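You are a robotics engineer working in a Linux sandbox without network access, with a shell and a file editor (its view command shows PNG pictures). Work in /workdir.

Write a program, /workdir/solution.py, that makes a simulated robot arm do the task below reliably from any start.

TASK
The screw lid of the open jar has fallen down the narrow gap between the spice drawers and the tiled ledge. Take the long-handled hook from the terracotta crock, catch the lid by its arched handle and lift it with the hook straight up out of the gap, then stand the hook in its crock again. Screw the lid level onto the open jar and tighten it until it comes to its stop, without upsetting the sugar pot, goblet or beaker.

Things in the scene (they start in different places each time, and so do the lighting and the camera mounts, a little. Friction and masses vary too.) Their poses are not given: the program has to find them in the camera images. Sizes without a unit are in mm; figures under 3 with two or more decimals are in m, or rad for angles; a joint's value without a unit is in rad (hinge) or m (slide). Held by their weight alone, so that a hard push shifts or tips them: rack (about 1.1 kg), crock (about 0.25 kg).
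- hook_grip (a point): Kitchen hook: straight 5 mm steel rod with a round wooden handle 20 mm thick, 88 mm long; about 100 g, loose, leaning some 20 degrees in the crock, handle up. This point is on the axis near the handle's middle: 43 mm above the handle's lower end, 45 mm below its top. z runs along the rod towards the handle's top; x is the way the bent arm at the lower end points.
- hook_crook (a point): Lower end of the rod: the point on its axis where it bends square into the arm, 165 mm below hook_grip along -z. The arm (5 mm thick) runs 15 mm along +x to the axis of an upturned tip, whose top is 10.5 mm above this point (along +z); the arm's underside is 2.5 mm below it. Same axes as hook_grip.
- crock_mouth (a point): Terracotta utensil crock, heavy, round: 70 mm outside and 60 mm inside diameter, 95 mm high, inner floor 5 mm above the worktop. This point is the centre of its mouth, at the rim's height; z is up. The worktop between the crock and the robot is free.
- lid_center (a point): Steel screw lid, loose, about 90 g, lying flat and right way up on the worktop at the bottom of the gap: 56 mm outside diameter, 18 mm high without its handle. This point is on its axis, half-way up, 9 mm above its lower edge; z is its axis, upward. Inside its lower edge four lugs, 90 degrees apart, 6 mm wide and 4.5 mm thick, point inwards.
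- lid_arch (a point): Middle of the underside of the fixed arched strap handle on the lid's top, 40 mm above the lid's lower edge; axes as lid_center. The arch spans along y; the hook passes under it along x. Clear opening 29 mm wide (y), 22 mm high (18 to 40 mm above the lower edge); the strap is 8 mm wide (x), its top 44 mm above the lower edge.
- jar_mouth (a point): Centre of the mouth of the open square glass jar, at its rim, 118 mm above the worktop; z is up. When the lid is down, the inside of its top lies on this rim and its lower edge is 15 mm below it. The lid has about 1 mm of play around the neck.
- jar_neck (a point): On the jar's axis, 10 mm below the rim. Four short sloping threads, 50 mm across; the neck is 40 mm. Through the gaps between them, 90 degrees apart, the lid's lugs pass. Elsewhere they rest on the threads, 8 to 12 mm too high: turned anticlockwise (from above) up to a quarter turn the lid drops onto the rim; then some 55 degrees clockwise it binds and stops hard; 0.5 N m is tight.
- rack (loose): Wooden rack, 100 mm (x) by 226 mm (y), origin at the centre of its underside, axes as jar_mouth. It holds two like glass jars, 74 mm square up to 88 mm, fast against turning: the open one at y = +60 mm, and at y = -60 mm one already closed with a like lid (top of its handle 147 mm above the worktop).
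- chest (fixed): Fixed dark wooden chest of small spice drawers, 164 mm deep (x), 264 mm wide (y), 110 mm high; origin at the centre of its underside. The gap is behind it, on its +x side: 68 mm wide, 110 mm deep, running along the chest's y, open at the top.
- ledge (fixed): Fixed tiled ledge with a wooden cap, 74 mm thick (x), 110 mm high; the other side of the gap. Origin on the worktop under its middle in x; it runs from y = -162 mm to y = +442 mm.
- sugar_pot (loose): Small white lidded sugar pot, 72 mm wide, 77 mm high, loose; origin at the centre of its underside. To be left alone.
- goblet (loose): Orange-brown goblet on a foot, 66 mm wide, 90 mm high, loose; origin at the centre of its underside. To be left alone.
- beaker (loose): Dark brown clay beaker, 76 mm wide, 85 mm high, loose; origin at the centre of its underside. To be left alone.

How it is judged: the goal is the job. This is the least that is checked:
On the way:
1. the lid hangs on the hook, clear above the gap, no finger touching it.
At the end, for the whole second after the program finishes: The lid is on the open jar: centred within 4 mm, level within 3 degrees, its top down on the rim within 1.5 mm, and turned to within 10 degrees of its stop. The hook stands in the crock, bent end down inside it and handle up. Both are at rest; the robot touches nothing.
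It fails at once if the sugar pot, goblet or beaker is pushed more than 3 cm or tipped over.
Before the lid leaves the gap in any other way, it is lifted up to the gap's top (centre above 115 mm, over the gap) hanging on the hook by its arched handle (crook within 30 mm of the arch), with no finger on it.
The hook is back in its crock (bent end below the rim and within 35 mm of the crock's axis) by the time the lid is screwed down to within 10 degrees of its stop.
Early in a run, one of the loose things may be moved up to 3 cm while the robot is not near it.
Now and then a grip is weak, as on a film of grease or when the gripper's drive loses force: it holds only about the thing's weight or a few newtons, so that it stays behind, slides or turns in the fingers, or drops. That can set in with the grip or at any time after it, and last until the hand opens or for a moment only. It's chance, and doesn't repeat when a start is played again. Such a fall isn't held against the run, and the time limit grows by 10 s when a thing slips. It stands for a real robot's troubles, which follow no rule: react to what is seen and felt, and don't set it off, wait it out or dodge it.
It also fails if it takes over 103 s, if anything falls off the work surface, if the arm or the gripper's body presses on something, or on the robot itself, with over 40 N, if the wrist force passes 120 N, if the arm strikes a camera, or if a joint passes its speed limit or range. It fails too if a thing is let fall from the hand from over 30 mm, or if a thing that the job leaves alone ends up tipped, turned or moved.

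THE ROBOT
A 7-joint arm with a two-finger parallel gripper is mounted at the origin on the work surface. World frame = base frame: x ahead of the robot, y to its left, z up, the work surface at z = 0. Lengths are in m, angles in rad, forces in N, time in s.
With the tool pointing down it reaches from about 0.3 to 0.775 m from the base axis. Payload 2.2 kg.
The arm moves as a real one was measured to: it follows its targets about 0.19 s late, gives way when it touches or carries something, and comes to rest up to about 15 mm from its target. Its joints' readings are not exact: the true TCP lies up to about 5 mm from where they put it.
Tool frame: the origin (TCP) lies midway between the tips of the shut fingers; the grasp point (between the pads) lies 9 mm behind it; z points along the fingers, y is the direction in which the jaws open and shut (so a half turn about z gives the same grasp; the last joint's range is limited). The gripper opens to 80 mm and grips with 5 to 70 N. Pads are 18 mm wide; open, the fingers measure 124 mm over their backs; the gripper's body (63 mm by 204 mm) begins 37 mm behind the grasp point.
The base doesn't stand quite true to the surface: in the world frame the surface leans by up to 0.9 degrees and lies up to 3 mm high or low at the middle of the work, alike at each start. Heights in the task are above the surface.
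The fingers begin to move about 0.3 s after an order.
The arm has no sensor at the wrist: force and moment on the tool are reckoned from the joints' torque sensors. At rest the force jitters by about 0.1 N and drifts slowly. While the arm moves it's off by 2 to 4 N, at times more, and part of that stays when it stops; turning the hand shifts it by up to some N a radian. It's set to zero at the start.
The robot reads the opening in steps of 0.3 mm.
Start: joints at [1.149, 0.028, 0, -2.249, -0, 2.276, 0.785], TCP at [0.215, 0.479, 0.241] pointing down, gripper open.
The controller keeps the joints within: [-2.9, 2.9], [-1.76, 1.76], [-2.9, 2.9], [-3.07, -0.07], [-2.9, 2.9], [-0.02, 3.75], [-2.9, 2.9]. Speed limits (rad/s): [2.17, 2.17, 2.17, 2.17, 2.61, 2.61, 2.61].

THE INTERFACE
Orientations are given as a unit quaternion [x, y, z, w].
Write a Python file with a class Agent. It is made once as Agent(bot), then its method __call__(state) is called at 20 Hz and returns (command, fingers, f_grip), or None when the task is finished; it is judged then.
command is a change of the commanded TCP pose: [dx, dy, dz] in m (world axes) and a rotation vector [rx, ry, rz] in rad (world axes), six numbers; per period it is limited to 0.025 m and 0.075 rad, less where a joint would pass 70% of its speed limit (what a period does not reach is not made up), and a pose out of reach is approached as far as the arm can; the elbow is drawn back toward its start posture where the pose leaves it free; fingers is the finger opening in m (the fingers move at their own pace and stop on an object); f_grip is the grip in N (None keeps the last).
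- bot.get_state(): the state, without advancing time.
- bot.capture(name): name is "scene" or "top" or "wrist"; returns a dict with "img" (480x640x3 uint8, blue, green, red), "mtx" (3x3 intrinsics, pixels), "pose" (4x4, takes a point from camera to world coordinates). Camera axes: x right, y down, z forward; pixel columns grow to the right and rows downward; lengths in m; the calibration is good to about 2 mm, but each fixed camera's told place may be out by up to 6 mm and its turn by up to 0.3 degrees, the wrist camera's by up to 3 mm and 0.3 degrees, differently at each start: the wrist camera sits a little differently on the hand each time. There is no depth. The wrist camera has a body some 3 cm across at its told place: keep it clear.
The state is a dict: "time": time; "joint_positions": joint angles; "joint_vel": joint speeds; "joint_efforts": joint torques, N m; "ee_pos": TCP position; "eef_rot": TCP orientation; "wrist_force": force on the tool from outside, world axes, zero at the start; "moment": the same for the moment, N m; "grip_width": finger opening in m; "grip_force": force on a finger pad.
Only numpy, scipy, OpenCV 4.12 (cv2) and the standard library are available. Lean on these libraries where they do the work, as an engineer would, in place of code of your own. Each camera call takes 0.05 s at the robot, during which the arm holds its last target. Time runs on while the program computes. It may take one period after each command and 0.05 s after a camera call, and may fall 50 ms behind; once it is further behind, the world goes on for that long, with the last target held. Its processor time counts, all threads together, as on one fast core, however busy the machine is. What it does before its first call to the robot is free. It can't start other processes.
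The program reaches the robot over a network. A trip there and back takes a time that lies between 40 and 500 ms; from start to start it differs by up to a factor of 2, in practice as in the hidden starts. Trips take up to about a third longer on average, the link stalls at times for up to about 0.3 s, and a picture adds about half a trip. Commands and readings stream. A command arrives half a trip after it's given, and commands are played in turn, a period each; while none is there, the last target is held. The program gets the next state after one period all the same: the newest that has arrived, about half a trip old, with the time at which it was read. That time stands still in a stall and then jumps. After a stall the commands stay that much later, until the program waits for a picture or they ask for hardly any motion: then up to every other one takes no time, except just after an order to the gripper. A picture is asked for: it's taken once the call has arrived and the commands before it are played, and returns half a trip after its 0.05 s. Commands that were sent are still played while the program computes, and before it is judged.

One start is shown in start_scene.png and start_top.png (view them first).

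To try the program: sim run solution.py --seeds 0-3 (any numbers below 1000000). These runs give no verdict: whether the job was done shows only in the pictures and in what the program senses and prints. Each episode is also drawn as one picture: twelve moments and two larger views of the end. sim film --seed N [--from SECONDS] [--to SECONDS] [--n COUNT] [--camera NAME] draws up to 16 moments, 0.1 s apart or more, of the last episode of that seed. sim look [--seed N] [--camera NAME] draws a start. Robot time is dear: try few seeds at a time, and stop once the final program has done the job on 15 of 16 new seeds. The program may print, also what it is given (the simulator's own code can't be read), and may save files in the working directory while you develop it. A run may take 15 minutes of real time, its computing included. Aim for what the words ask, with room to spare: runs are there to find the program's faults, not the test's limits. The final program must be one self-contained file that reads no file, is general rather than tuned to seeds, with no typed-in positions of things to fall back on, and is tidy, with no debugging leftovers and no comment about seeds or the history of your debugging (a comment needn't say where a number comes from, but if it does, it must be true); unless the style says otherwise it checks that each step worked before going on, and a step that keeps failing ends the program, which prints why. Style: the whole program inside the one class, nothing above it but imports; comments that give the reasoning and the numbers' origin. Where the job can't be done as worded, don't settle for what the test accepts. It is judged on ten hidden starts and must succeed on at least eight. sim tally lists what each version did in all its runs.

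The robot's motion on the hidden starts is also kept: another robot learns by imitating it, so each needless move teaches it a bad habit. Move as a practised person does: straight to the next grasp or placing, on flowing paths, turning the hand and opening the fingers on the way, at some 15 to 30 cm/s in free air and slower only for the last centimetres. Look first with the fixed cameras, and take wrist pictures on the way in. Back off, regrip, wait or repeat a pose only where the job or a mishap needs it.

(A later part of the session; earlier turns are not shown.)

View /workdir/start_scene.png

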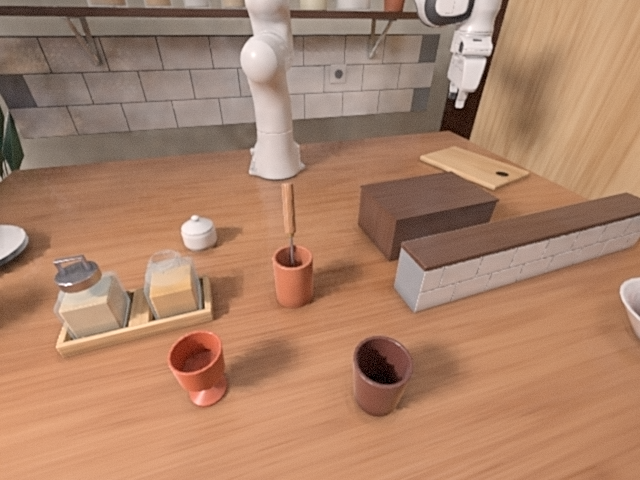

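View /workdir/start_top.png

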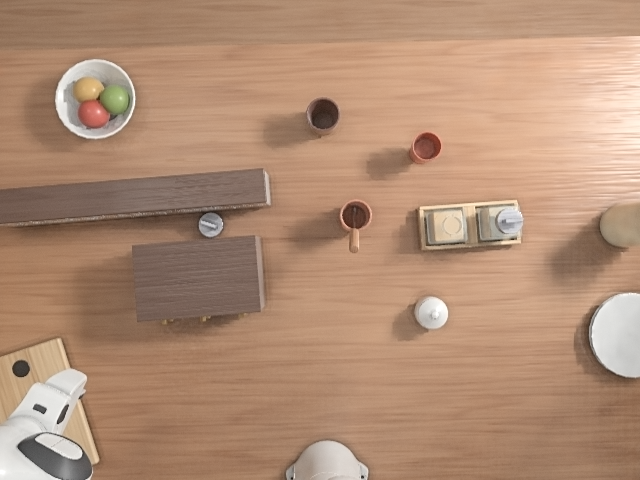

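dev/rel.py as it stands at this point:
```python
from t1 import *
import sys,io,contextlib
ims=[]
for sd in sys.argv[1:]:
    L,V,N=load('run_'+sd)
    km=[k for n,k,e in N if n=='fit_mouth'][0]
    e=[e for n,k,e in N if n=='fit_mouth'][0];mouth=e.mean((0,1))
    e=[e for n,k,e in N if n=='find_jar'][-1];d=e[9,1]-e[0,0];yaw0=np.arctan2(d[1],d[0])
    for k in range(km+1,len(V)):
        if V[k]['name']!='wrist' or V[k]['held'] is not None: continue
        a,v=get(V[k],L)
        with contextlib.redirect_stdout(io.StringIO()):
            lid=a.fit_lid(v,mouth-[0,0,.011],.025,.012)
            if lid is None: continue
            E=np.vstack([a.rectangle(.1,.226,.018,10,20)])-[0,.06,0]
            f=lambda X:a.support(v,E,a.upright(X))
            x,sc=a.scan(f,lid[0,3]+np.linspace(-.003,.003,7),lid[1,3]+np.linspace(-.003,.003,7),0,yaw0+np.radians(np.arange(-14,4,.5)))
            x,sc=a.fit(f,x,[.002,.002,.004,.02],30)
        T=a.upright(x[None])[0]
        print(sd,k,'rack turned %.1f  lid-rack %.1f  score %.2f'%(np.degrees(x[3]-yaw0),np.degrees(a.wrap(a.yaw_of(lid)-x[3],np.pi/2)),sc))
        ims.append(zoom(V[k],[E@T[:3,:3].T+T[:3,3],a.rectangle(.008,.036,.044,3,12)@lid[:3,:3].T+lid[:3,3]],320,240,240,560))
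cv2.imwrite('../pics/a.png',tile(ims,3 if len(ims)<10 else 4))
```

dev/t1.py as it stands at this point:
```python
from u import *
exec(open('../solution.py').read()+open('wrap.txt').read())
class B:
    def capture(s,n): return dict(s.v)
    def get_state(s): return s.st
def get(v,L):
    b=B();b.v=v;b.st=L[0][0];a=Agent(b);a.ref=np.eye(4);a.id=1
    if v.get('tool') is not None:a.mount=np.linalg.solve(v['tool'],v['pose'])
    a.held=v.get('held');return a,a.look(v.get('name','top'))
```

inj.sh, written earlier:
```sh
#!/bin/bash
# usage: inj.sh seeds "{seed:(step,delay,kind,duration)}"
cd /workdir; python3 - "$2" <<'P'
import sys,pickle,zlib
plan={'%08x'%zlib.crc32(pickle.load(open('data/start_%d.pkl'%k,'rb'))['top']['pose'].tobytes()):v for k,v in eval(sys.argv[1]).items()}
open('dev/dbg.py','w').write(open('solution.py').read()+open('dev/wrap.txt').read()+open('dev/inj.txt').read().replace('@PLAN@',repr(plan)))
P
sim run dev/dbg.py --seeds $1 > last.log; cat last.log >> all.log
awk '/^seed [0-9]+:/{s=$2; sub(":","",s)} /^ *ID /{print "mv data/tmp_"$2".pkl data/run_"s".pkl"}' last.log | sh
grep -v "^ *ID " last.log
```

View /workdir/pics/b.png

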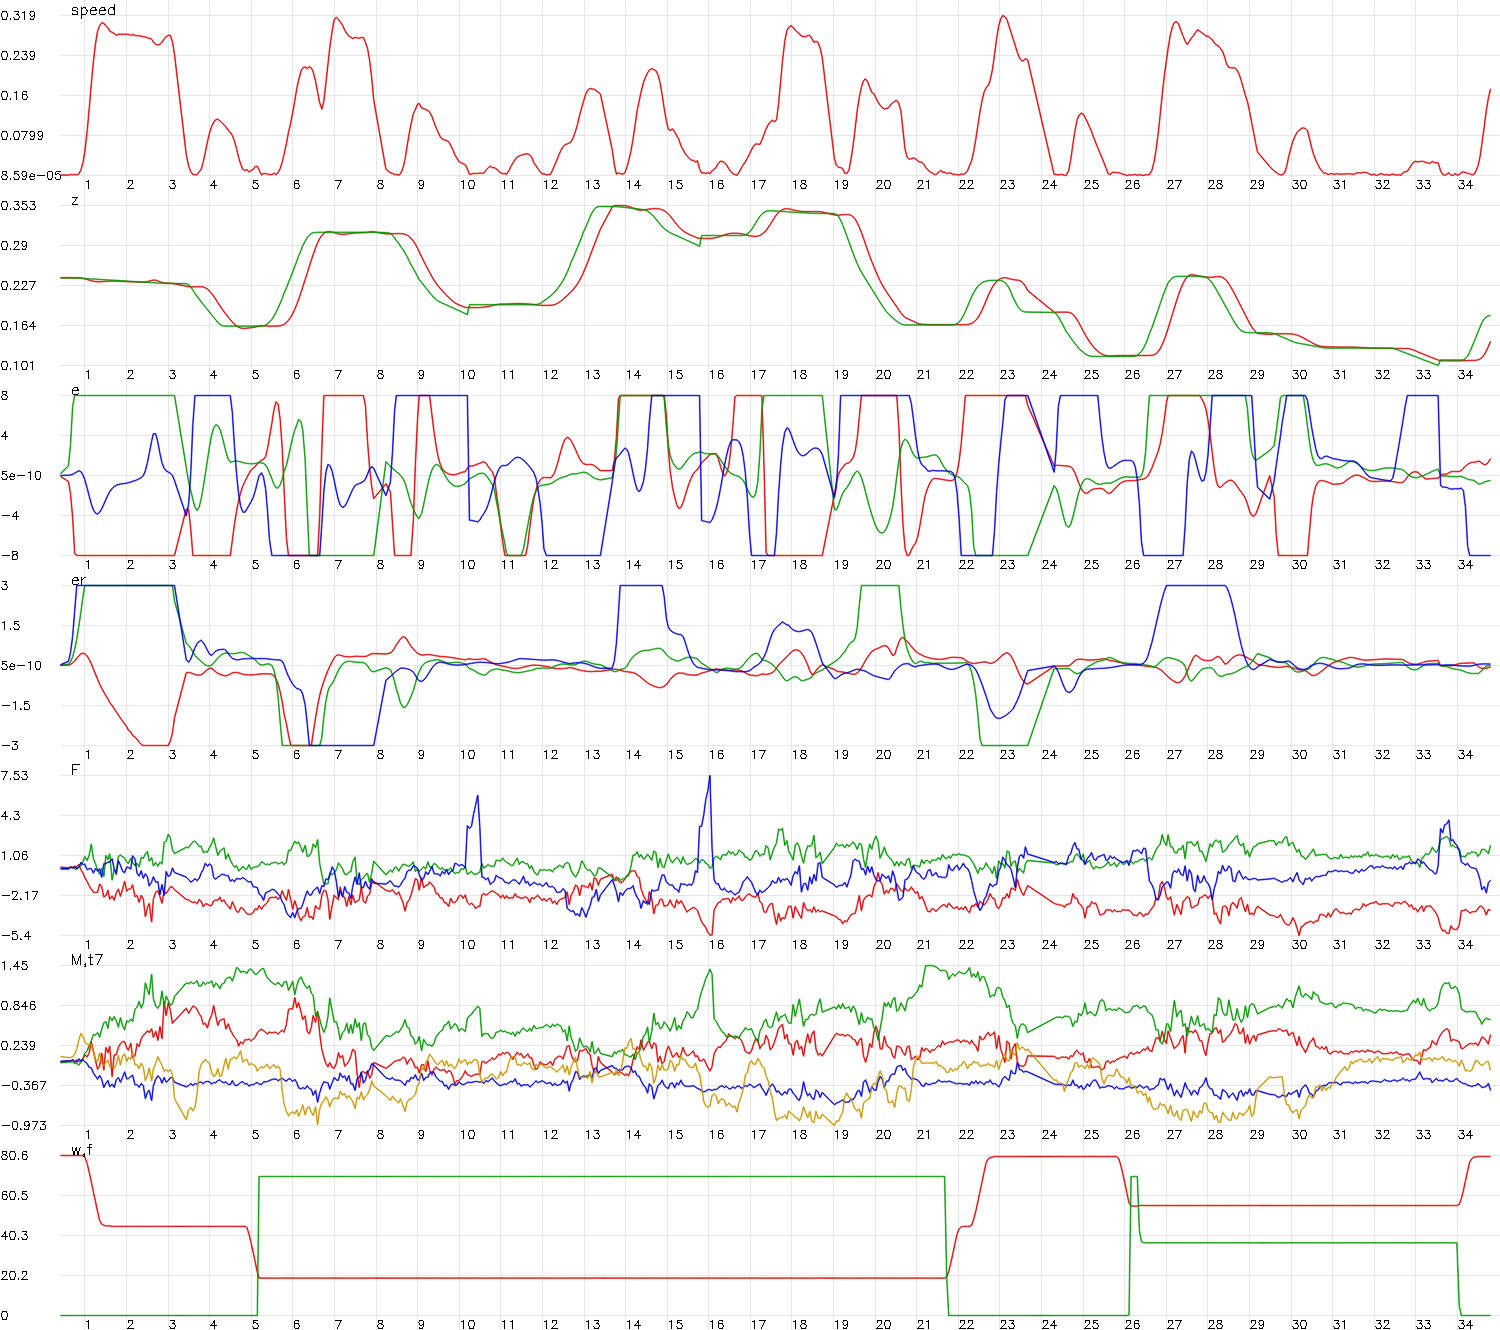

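```bash
cd /workdir && grep -E "^seed [0-9]+: |INJECT" all.log | grep -B1 INJECT | tail -24
```

```text
seed 6: ran (13.32 s, 0.48 s of it while the program computed)
    6.84 INJECT ('catch_lid', 1.0, 'drop', 0.3)
seed 7: ran (13.42 s, 0.31 s of it while the program computed)
    7.53 INJECT ('catch_lid', 2.0, 'drop', 0.3)
seed 8: ran (16.23 s, 0.49 s of it while the program computed)
    9.62 INJECT ('touch_lid', 1.0, 'drop', 0.3)
seed 9: ran (49.48 s, 0.68 s of it while the program computed)
    22.00 INJECT ('touch_lid', 3.6, 'drop', 0.3)
seed 10: ran (19.71 s, 0.36 s of it while the program computed)
    14.20 INJECT ('lay_lid', 0.8, 'drop', 0.3)
seed 11: ran (20.02 s, 0.51 s of it while the program computed)
    12.78 INJECT ('return_hook', 1.3, 'drop', 0.3)
seed 12: ran (33.52 s, 0.48 s of it while the program computed)
    26.82 INJECT ('seat_lid', 0.7, 'drop', 0.3)
seed 13: ran (35.4 s, 0.28 s of it while the program computed)
    28.14 INJECT ('seat_lid', 1.6, 'drop', 0.3)
```

```bash
cd /workdir && ./inj.sh 10-13 "{10:('lay_lid',.9,'drop',.3),11:('catch_lid',.3,30,9),12:('seat_lid',.7,'drop',.3),13:('seat_lid',1.5,'drop',.3)}" | cut -c1-170
```

```text
seed 10: stopped at 27.90 s: the arm or the gripper's body pressed on something with over 40 N (27.9 s, 0.94 s of it while the program computed)
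  peaks (forces smoothed over 0.04 s; joint_speed as a share of its limit): {'wrist_N': 5.67, 'joint_speed': 0.73}
  printed:
    0.33   find_gap (<[0.5879 0.2272 0.    ] yaw -5.0>, [0.593 0.285 0.   ]) L0.40 0.62 0.28 0.38 0.37 0.62 
    0.33   fit_lid <[0.5943 0.2851 0.    ] yaw 143.7> L0.40 0.72 0.75 0.75 
    0.33   find_crocks ([ 0.7196 -0.2004  0.    ], [ 0.5862 -0.021   0.    ]) L0.37 0.72 0.7 0.34 
    0.33   find_hook [ 0.5862 -0.021   0.      3.8326  0.4088 -0.0606] 0.28 0.62 0.66 
    3.45   find_crocks ([ 0.5891 -0.0233 -0.    ]) L0.28 0.58 
    3.45   find_hook [ 0.5891 -0.0233 -0.      3.7736  0.4052 -0.0219] 0.68 0.64 
    5.29 grasp -> True 
    5.29 take_hook -> catch_lid 
    5.44 WEAK True 52.45386600494385
    5.74 catch_lid -> return_hook 
    7.03   lid_hangs False L0.05 L0.08 
    7.03   fit_held_hook (<[-0.0045  0.0008  0.1712] yaw -168.0>, 0.6077) 0.61 0.72 <[-0.0008 -0.0003  0.1712] yaw 0.0>
    7.03   fit_held_hook (<[-0.0194 -0.0006  0.1662] yaw 0.0>, 0.8399) 0.84 1.17 <[-0.0008 -0.0003  0.1712] yaw 0.0>
    7.03   track_hook False 0.84 1.17 
    7.03   find_crocks ([ 0.5907 -0.0256  0.    ]) L0.33 0.71 
    9.13 feel -> True <[ 0.5978 -0.0228  0.0066] yaw -0.3>
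    9.13 WEAK False 69.99057546257973
    9.68 stand_hook -> None 
    9.68 return_hook -> take_hook 
    10.63   find_crocks ([ 0.5934 -0.0216  0.    ]) L0.30 0.6 
    10.63   find_hook [ 0.5934 -0.0216 -0.      3.1528  0.4276 -0.0255] 0.71 0.68 
    12.43 grasp -> True 
    12.43 take_hook -> catch_lid 
    15.39   fit_held_hook (<[-0.0015 -0.0018  0.1705] yaw 0.8>, 0.8756) 0.88 1.2 <[-0.0029 -0.0011  0.1705] yaw 0.8>
    15.39   track_hook False 0.88 1.2 
    15.39   fit_lid <[0.601  0.2851 0.    ] yaw 146.9> L0.56 0.68 0.76 0.76 
    15.39   fit_gap <[0.5946 0.2266 0.    ] yaw -4.5> 0.47 
    17.28 feel -> True <[0.5807 0.2987 0.0215] yaw -33.0>
    18.03 touch_lid -> 0.0009613 
    20.78   lid_hangs True L0.51 L0.24 
    20.78 catch_lid -> lay_lid 
    21.48 INJECT ('lay_lid', 0.9, 'drop', 0.3)
    21.93 WEAK True 0.0
    22.38 WEAK False 0.0
    22.43 after_drop -> take_stock 
    24.53   find_crocks ([ 0.5901 -0.0243  0.    ]) L0.22 0.77 
    24.53   find_hook None 0.18 0.21 
    24.53   find_jar <[ 0.5238 -0.2725  0.118 ] yaw 14.4> L0.55 0.78 
    24.53   fit_lid <[0.4842 0.193  0.11  ] yaw 174.8> L0.30 0.72 0.76 0.77 
    24.53   find_lid <[0.4842 0.193  0.11  ] yaw 174.8> L0.30 0.72 0.76 0.77 
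    24.53   fit_lying_hook ([ 0.2032  0.0805 -0.      0.3513], 0.506) 0.46 0.51 
    24.53   fit_lying_hook ([ 0.1263  0.0523 -0.      3.5063], 0.4136) 0.38 0.41 
    24.53   fit_lying_hook ([ 0.2591  0.1034 -0.      0.3704], 0.3073) 0.29 0.31 
    24.53   fit_lying_hook ([ 0.171   0.0682 -0.      3.5226], 0.5165) 0.39 0.52 
    24.53   fit_lying_hook ([ 0.5857 -0.0086  0.      1.1487], 0.1687) 0.15 0.17 
    24.53   fit_lying_hook ([ 0.5386 -0.0828  0.      4.3592], 0.21) 0.2 0.21 
    24.53   find_lying_hook [ 0.171   0.0682 -0.      3.5226] 0.2 0.21 
    24.53 take_stock -> pick_up_hook 
seed 11: ran (46.32 s, 0.51 s of it while the program computed)
  peaks (forces smoothed over 0.04 s; joint_speed as a share of its limit): {'wrist_N': 13.18, 'joint_speed': 0.53}
  printed:
    0.39   find_gap (<[0.5399 0.2353 0.    ] yaw -9.0>, [0.548 0.261 0.   ]) L0.46 0.59 0.31 0.29 0.34 0.51 
    0.39   fit_lid <[0.5481 0.2607 0.    ] yaw 173.6> L0.45 0.75 0.72 0.72 
    0.39   find_crocks ([ 0.7343 -0.2398 -0.    ], [ 0.6135 -0.0406 -0.    ]) L0.32 0.66 0.65 0.32 
    0.39   find_hook [ 0.6135 -0.0406 -0.      3.2104  0.4211  0.0406] 0.34 0.69 0.72 
    3.35   find_crocks ([ 0.6222 -0.0437 -0.    ]) L0.21 0.55 
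    3.35   find_hook [ 0.6222 -0.0437 -0.      3.2298  0.4184 -0.0025] 0.62 0.62 
    5.22 grasp -> True 
    5.22 take_hook -> catch_lid 
    5.53 INJECT ('catch_lid', 0.3, 30, 9)
    5.67 WEAK True 29.883643914945424
    5.97 catch_lid -> return_hook 
    7.09   lid_hangs False L0.09 L0.12 
    7.09   fit_held_hook (<[ 0.0026 -0.      0.1703] yaw 0.2>, 0.9021) 0.9 1.37 <[-0.0006 -0.0001  0.1703] yaw 0.1>
    7.09   track_hook False 0.9 1.37 
    7.09   find_crocks ([ 0.6203 -0.0494 -0.    ]) L0.25 0.65 
    9.41 feel -> False <[ 0.6326 -0.0442  0.0079] yaw -4.1>
    9.41 WEAK False 29.89518219139427
    9.96 stand_hook -> None 
    9.96 return_hook -> take_hook 
    10.93   find_crocks ([ 0.6206 -0.0421 -0.    ]) L0.21 0.63 
    10.93   find_hook [ 0.6206 -0.0421 -0.      3.1482  0.4304 -0.0485] 0.73 0.67 
    12.73 grasp -> True 
    12.73 take_hook -> catch_lid 
    15.62   fit_held_hook (<[0.0016 0.0002 0.1708] yaw -0.1>, 0.8804) 0.88 1.06 <[-0.0019  0.0001  0.1708] yaw -0.1>
    15.62   track_hook False 0.88 1.06 
    15.62   fit_lid <[0.5603 0.2567 0.    ] yaw 175.5> L0.54 0.69 0.79 0.8 
    15.62   fit_gap <[0.5529 0.2333 0.    ] yaw -6.7> 0.38 
    17.59 feel -> True <[0.5346 0.2589 0.0215] yaw -4.6>
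    18.14 touch_lid -> 0.001012 
    20.98   lid_hangs True L0.52 L0.24 
    20.98 catch_lid -> lay_lid 
    23.09 feel -> True <[0.4167 0.1978 0.1306] yaw 0.1>
    23.94 touch_lid -> 7.388e-05 
    23.94 lay_lid -> return_hook 
    26.62   lid_hangs False L0.08 L0.10 
    26.62   fit_held_hook (<[-0.      0.0005  0.1708] yaw -0.1>, 0.9727) 0.97 1.18 <[0.0016 0.0002 0.1708] yaw -0.1>
    26.62   track_hook False 0.97 1.18 
    26.62   find_crocks ([ 0.6219 -0.0497  0.    ]) L0.28 0.62 
    28.92 feel -> False <[ 0.6304 -0.039   0.0073] yaw -3.8>
    29.47 stand_hook -> None 
    29.47 return_hook -> take_lid 
    31.55   find_crocks ([ 0.6106 -0.0383 -0.    ]) L0.16 0.71 
    31.55   find_hook [ 0.6106 -0.0383 -0.      3.0877  0.4224  0.1382] 0.73 0.69 
    31.55   find_jar <[ 0.5153 -0.2661  0.118 ] yaw 9.5> L0.70 0.75 
    31.77   fit_lid <[0.4246 0.2002 0.11  ] yaw 0.4> L0.35 0.56 0.7 0.72 
    33.67 grasp -> True 
    33.67 take_lid -> seat_lid 
    36.96   fit_mouth [ 0.5197 -0.2662  0.1155] L0.01 0.63 
    36.96   fit_held_lid <[-0.0031  0.0011  0.0083] yaw 0.1> 0.6 <[0.0003 0.     0.0058] yaw 0.1>
    41.02 feel -> True <[ 0.5199 -0.2662  0.1002] yaw -27.5>
    41.02 seat_lid -> tighten 
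    44.91   fit_lid <[ 0.5222 -0.266   0.1016] yaw 101.8> L0.43 0.39 0.71 0.74 
    44.91 tighten -> None final [0.0025 0.0001 0.0011] rel 2.4
seed 12: ran (49.88 s, 0.65 s of it while the program computed)
  peaks (forces smoothed over 0.04 s; joint_speed as a share of its limit): {'wrist_N': 12.71, 'joint_speed': 0.55}
  printed:
    0.41   find_gap (<[0.5588 0.2882 0.    ] yaw -5.0>, [0.563 0.336 0.   ]) L0.44 0.73 0.34 0.33 0.28 0.7 
    0.41   fit_lid <[0.5644 0.3352 0.    ] yaw 0.7> L0.44 0.75 0.68 0.68 
    0.41   find_crocks ([ 0.7276 -0.2296  0.    ], [ 0.6064 -0.0044  0.    ]) L0.36 0.73 0.7 0.38 
    0.41   find_hook [ 0.6064 -0.0044  0.      2.5634  0.3999  0.0941] 0.28 0.72 0.68 
    3.14   find_crocks ([ 0.6133 -0.0065  0.    ]) L0.21 0.59 
    3.14   find_hook [ 0.6133 -0.0065 -0.      2.7014  0.4354  0.0177] 0.73 0.71 
    5.04 grasp -> True 
    5.04 take_hook -> catch_lid 
    8.03   fit_held_hook (<[0.0003 0.0004 0.1704] yaw 0.0>, 0.9879) 0.99 1.02 <[0.0002 0.0014 0.1704] yaw 0.0>
    8.03   track_hook False 0.99 1.02 
    8.03   fit_lid <[0.5712 0.3302 0.    ] yaw 4.4> L0.51 0.65 0.84 0.85 
    8.03   fit_gap <[0.564  0.2877 0.    ] yaw -3.6> 0.39 
    10.07 feel -> True <[0.546  0.3272 0.0197] yaw 4.3>
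    10.67 touch_lid -> -0.0007606 
    13.54   lid_hangs True L0.44 L0.23 
    13.54 catch_lid -> lay_lid 
    15.69 feel -> True <[0.4378 0.2432 0.1287] yaw 0.3>
    16.19 touch_lid -> -0.001817 
    16.19 lay_lid -> return_hook 
    18.84   lid_hangs False L0.08 L0.07 
    18.84   fit_held_hook (<[0.0001 0.0011 0.1704] yaw 0.0>, 0.9686) 0.97 1.11 <[0.0003 0.0004 0.1704] yaw 0.0>
    18.84   track_hook False 0.97 1.11 
    18.84   find_crocks ([ 0.6127 -0.013   0.    ]) L0.30 0.68 
    21.09 feel -> False <[ 0.6214 -0.003   0.0071] yaw -0.7>
    21.68 stand_hook -> None 
    21.68 return_hook -> take_lid 
    23.78   find_crocks ([ 0.6039 -0.0028  0.    ]) L0.19 0.67 
    23.78   find_hook [ 0.6039 -0.0028  0.      3.1128  0.4214  0.033 ] 0.79 0.72 
    23.78   find_jar <[ 0.4861 -0.2762  0.118 ] yaw -1.5> L0.48 0.75 
    24.10   fit_lid <[0.4435 0.2449 0.1082] yaw 0.9> L0.31 0.49 0.67 0.69 
    26.04 grasp -> True 
    26.04 take_lid -> seat_lid 
    26.75 INJECT ('seat_lid', 0.7, 'drop', 0.3)
    27.20 WEAK True 18.50983196985908
    27.65 WEAK False 0.0
    28.10 after_drop -> take_stock 
    31.19   find_crocks ([ 0.6062  0.0015 -0.    ]) L0.19 0.67 
    31.19   find_hook [ 0.6062  0.0015 -0.      3.2602  0.4526 -0.1137] 0.84 0.71 
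    31.19   find_jar <[ 0.486  -0.2761  0.118 ] yaw -1.5> L0.48 0.74 
    31.19   fit_lid <[0.4594 0.1104 0.    ] yaw 169.3> L0.44 0.7 0.7 0.7 
    31.19   find_lid <[0.4594 0.1104 0.    ] yaw 169.3> L0.44 0.7 0.7 0.7 
    31.19   freest_yaw -1.757 
    31.19 take_stock -> take_lid 
    35.37   fit_lid <[0.4616 0.107  0.    ] yaw 168.2> L0.53 0.53 0.76 0.8 
    37.27 grasp -> True 
    37.27 take_lid -> seat_lid 
    40.81   fit_mouth [ 0.4902 -0.2849  0.1206] L0.01 0.4 
    40.81   fit_held_lid <[-0.0015  0.0005  0.0062] yaw 90.0> 0.67 <[-0.0002 -0.0002  0.0054] yaw 90.0>
    44.96 feel -> True <[ 0.489  -0.2843  0.1022] yaw -128.4>
    44.96 seat_lid -> tighten 
    48.47   fit_lid <[ 0.4924 -0.285   0.0994] yaw 4.0> L0.44 0.42 0.69 0.69 
    48.47 tighten -> None final [ 0.0022 -0.0001 -0.0063] rel 5.4
seed 13: ran (50.32 s, 0.6 s of it while the program computed)
  peaks (forces smoothed over 0.04 s; joint_speed as a share of its limit): {'wrist_N': 11.31, 'joint_speed': 0.58}
  printed:
    0.31   find_gap (<[0.5887 0.2841 0.    ] yaw -3.0>, [0.596 0.348 0.   ]) L0.34 0.62 0.36 0.3 0.42 0.58 
    0.31   fit_lid <[ 0.5951  0.3471 -0.    ] yaw 51.7> L0.34 0.73 0.77 0.77 
    0.31   find_crocks ([ 0.7539 -0.2373 -0.    ], [ 0.6158 -0.0645 -0.    ]) L0.30 0.72 0.68 0.32 
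    0.31   find_hook [ 0.6158 -0.0645 -0.      3.2498  0.4529 -0.096 ] 0.27 0.75 0.64 
    3.27   find_crocks ([ 0.6153 -0.074  -0.    ]) L0.20 0.56 
    3.27   find_hook [ 0.6153 -0.074  -0.      3.166   0.4352 -0.0298] 0.62 0.69 
    5.12 grasp -> True 
    5.12 take_hook -> catch_lid 
    8.38   fit_held_hook (<[-0.0002  0.0005  0.1709] yaw 0.2>, 1.03) 1.03 1.23 <[-0.0014 -0.0001  0.1709] yaw 0.2>
    8.38   track_hook False 1.03 1.23 
    8.38   fit_lid <[ 0.6012  0.3391 -0.    ] yaw 52.1> L0.44 0.65 0.82 0.82 
    8.38   fit_gap <[0.5937 0.2838 0.    ] yaw -3.0> 0.55 
    10.28 feel -> True <[0.5863 0.3182 0.0207] yaw 52.1>
    11.07 touch_lid -> 0.0002059 
    13.80   lid_hangs True L0.41 L0.19 
    13.80 catch_lid -> lay_lid 
    16.00 feel -> True <[0.4697 0.2341 0.1296] yaw 6.3>
    16.45 touch_lid -> -0.0008598 
    16.45 lay_lid -> return_hook 
    19.13   lid_hangs False L0.07 L0.07 
    19.13   fit_held_hook (<[-0.0025  0.0001  0.171 ] yaw 0.2>, 0.9503) 0.95 1.21 <[-0.0002  0.0005  0.1709] yaw 0.2>
    19.13   track_hook False 0.95 1.21 
    19.13   find_crocks ([ 0.6139 -0.0818 -0.    ]) L0.26 0.63 
    21.38 feel -> False <[ 0.624  -0.0728  0.0066] yaw -7.0>
    21.93 stand_hook -> None 
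    21.93 return_hook -> take_lid 
    24.47   find_crocks ([ 0.611  -0.0671  0.    ]) L0.13 0.68 
    24.47   find_hook [ 0.611  -0.0671  0.      3.0424  0.4329  0.0334] 0.67 0.67 
    24.47   find_jar <[ 0.4972 -0.3006  0.118 ] yaw -3.0> L0.36 0.75 
    24.77   fit_lid <[0.4748 0.2399 0.1091] yaw 10.3> L0.39 0.52 0.66 0.66 
    26.62 grasp -> True 
    26.62 take_lid -> seat_lid 
    28.18 INJECT ('seat_lid', 1.5, 'drop', 0.3)
    28.57 WEAK True 36.59347518347204
    29.02 WEAK False 0.0
    29.48 after_drop -> take_stock 
    33.36   find_crocks ([ 0.613  -0.0691 -0.    ]) L0.12 0.68 
    33.36   find_hook [ 0.613  -0.0691 -0.      2.9579  0.4624  0.1264] 0.73 0.67 
    33.36   find_jar <[ 0.4972 -0.3008  0.118 ] yaw -3.0> L0.36 0.74 
    33.36   fit_lid <[ 0.4923 -0.1027 -0.    ] yaw 158.0> L0.37 0.69 0.55 0.57 
    33.36   find_lid <[ 0.4923 -0.1027 -0.    ] yaw 158.0> L0.37 0.69 0.55 0.57 
    33.36   freest_yaw -1.955 
    33.36 take_stock -> take_lid 
    37.56   fit_lid <[ 0.4896 -0.1061  0.    ] yaw 161.5> L0.50 0.52 0.77 0.77 
    39.57 grasp -> True 
    39.57 take_lid -> seat_lid 
    42.83   fit_mouth [ 0.4935 -0.3066  0.1172] L0.01 0.32 
    42.83   fit_held_lid <[-0.0018  0.002   0.0072] yaw 89.8> 0.71 <[-0.0001 -0.0002  0.0059] yaw 89.8>
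    45.38 feel -> True <[ 0.4936 -0.3061  0.1021] yaw -130.1>
    45.38 seat_lid -> tighten 
    48.98   fit_lid <[ 0.4942 -0.3062  0.1001] yaw 179.4> L0.41 0.43 0.8 0.82 
    48.98 tighten -> None final [ 0.0007  0.0004 -0.0021] rel 2.4
seed 10 drawn, picture: /workdir/pics/film_66_10.png
seed 11 drawn, picture: /workdir/pics/film_66_11.png
seed 12 drawn, picture: /workdir/pics/film_66_12.png
seed 13 drawn, picture: /workdir/pics/film_66_13.png
4 run
mv: cannot stat 'data/tmp_50354722.pkl': No such file or directory
```

View /workdir/pics/film_66_13.png

```bash
cd /workdir/dev && python3 rel.py 11 12 13; cat > t7.py <<'P'
from t1 import *
import sys,io,contextlib,glob
ims=[]
for sd in sys.argv[1:]:
    L,V,N=load('run_'+sd)
    ks=sorted({k for n,k,e in N if n=='fit_mouth'})
    for k in ks:
        e=[e for n,j,e in N if n=='fit_mouth' and j==k][0];m=e.mean((0,1))
        a,v=get(V[k],L);out=[]
        T=v['tool']
        for d in ([0,0],[0,.05],[0,-.05],[.05,0],[.04,.04],[.04,-.04]):
            a.jar=a.frame(np.r_[m[:2]+T[:2,:2]@d,.118]);a.N=[]
            with contextlib.redirect_stdout(io.StringIO()): r=a.fit_mouth(v)
            out.append('%s/%.2f'%(a.sc[0],a.sc[-1]))
        print(sd,*out)
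        ims.append(zoom(V[k],[e],270,240,140,420))
cv2.imwrite('../pics/a.png',tile(ims,4))
P
python3 t7.py 3 5 9 11 12 13 14 15 16
```

View /workdir/pics/a.png

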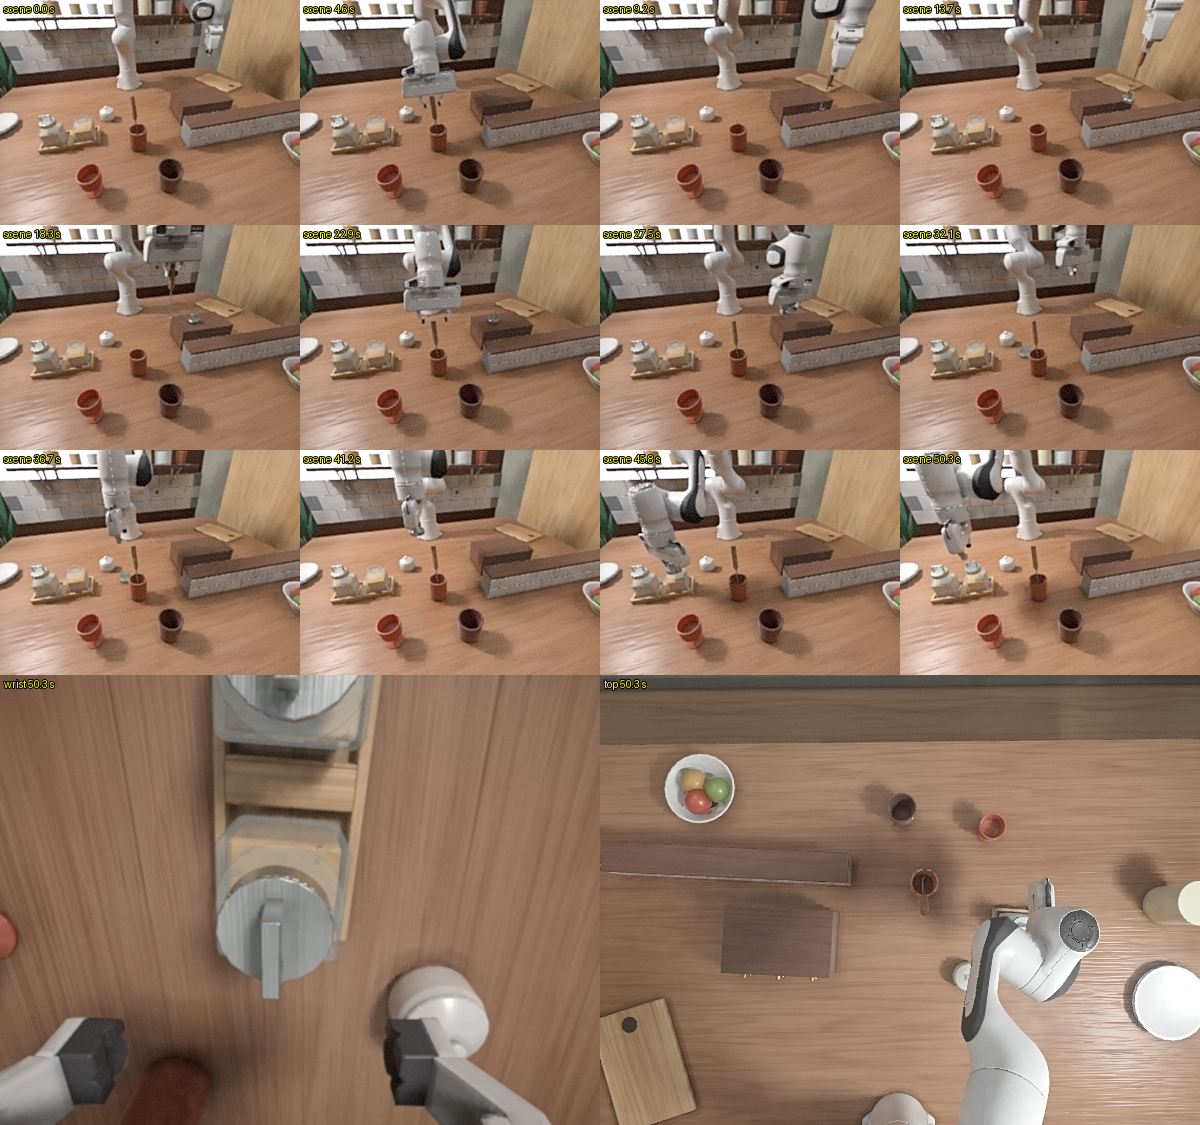

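```text
11 10 rack turned -1.2  lid-rack 3.6  score 0.40
12 10 rack turned -1.1  lid-rack 6.6  score 0.42
13 10 rack turned -0.3  lid-rack 2.7  score 0.36
3 L0.02/0.64 L0.00/0.15 L0.00/0.16 L0.01/0.10 L0.00/0.20 L0.01/0.07
5 L0.01/0.43 L0.01/0.18 L0.00/0.12 L0.00/0.09 L0.00/0.20 L0.01/0.05
9 L0.02/0.55 L0.01/0.14 L0.00/0.14 L0.01/0.09 L0.00/0.14 L0.00/0.07
11 L0.02/0.63 L0.00/0.17 L0.00/0.14 L0.01/0.09 L0.00/0.21 L0.00/0.07
12 L0.01/0.40 L0.00/0.16 L0.01/0.17 L0.01/0.08 L0.01/0.11 L0.01/0.08
13 L0.01/0.32 L0.00/0.16 L0.00/0.14 L0.00/0.08 L0.00/0.11 L0.00/0.07
14 L0.01/0.39 L0.00/0.14 L0.00/0.16 L0.00/0.07 L0.00/0.14 L0.01/0.09
15 L0.01/0.47 L0.01/0.19 L0.00/0.12 L0.01/0.08 L0.01/0.19 L0.00/0.08
16 L0.01/0.32 L0.00/0.14 L0.00/0.11 L0.01/0.13 L0.00/0.17 L0.00/0.12
```

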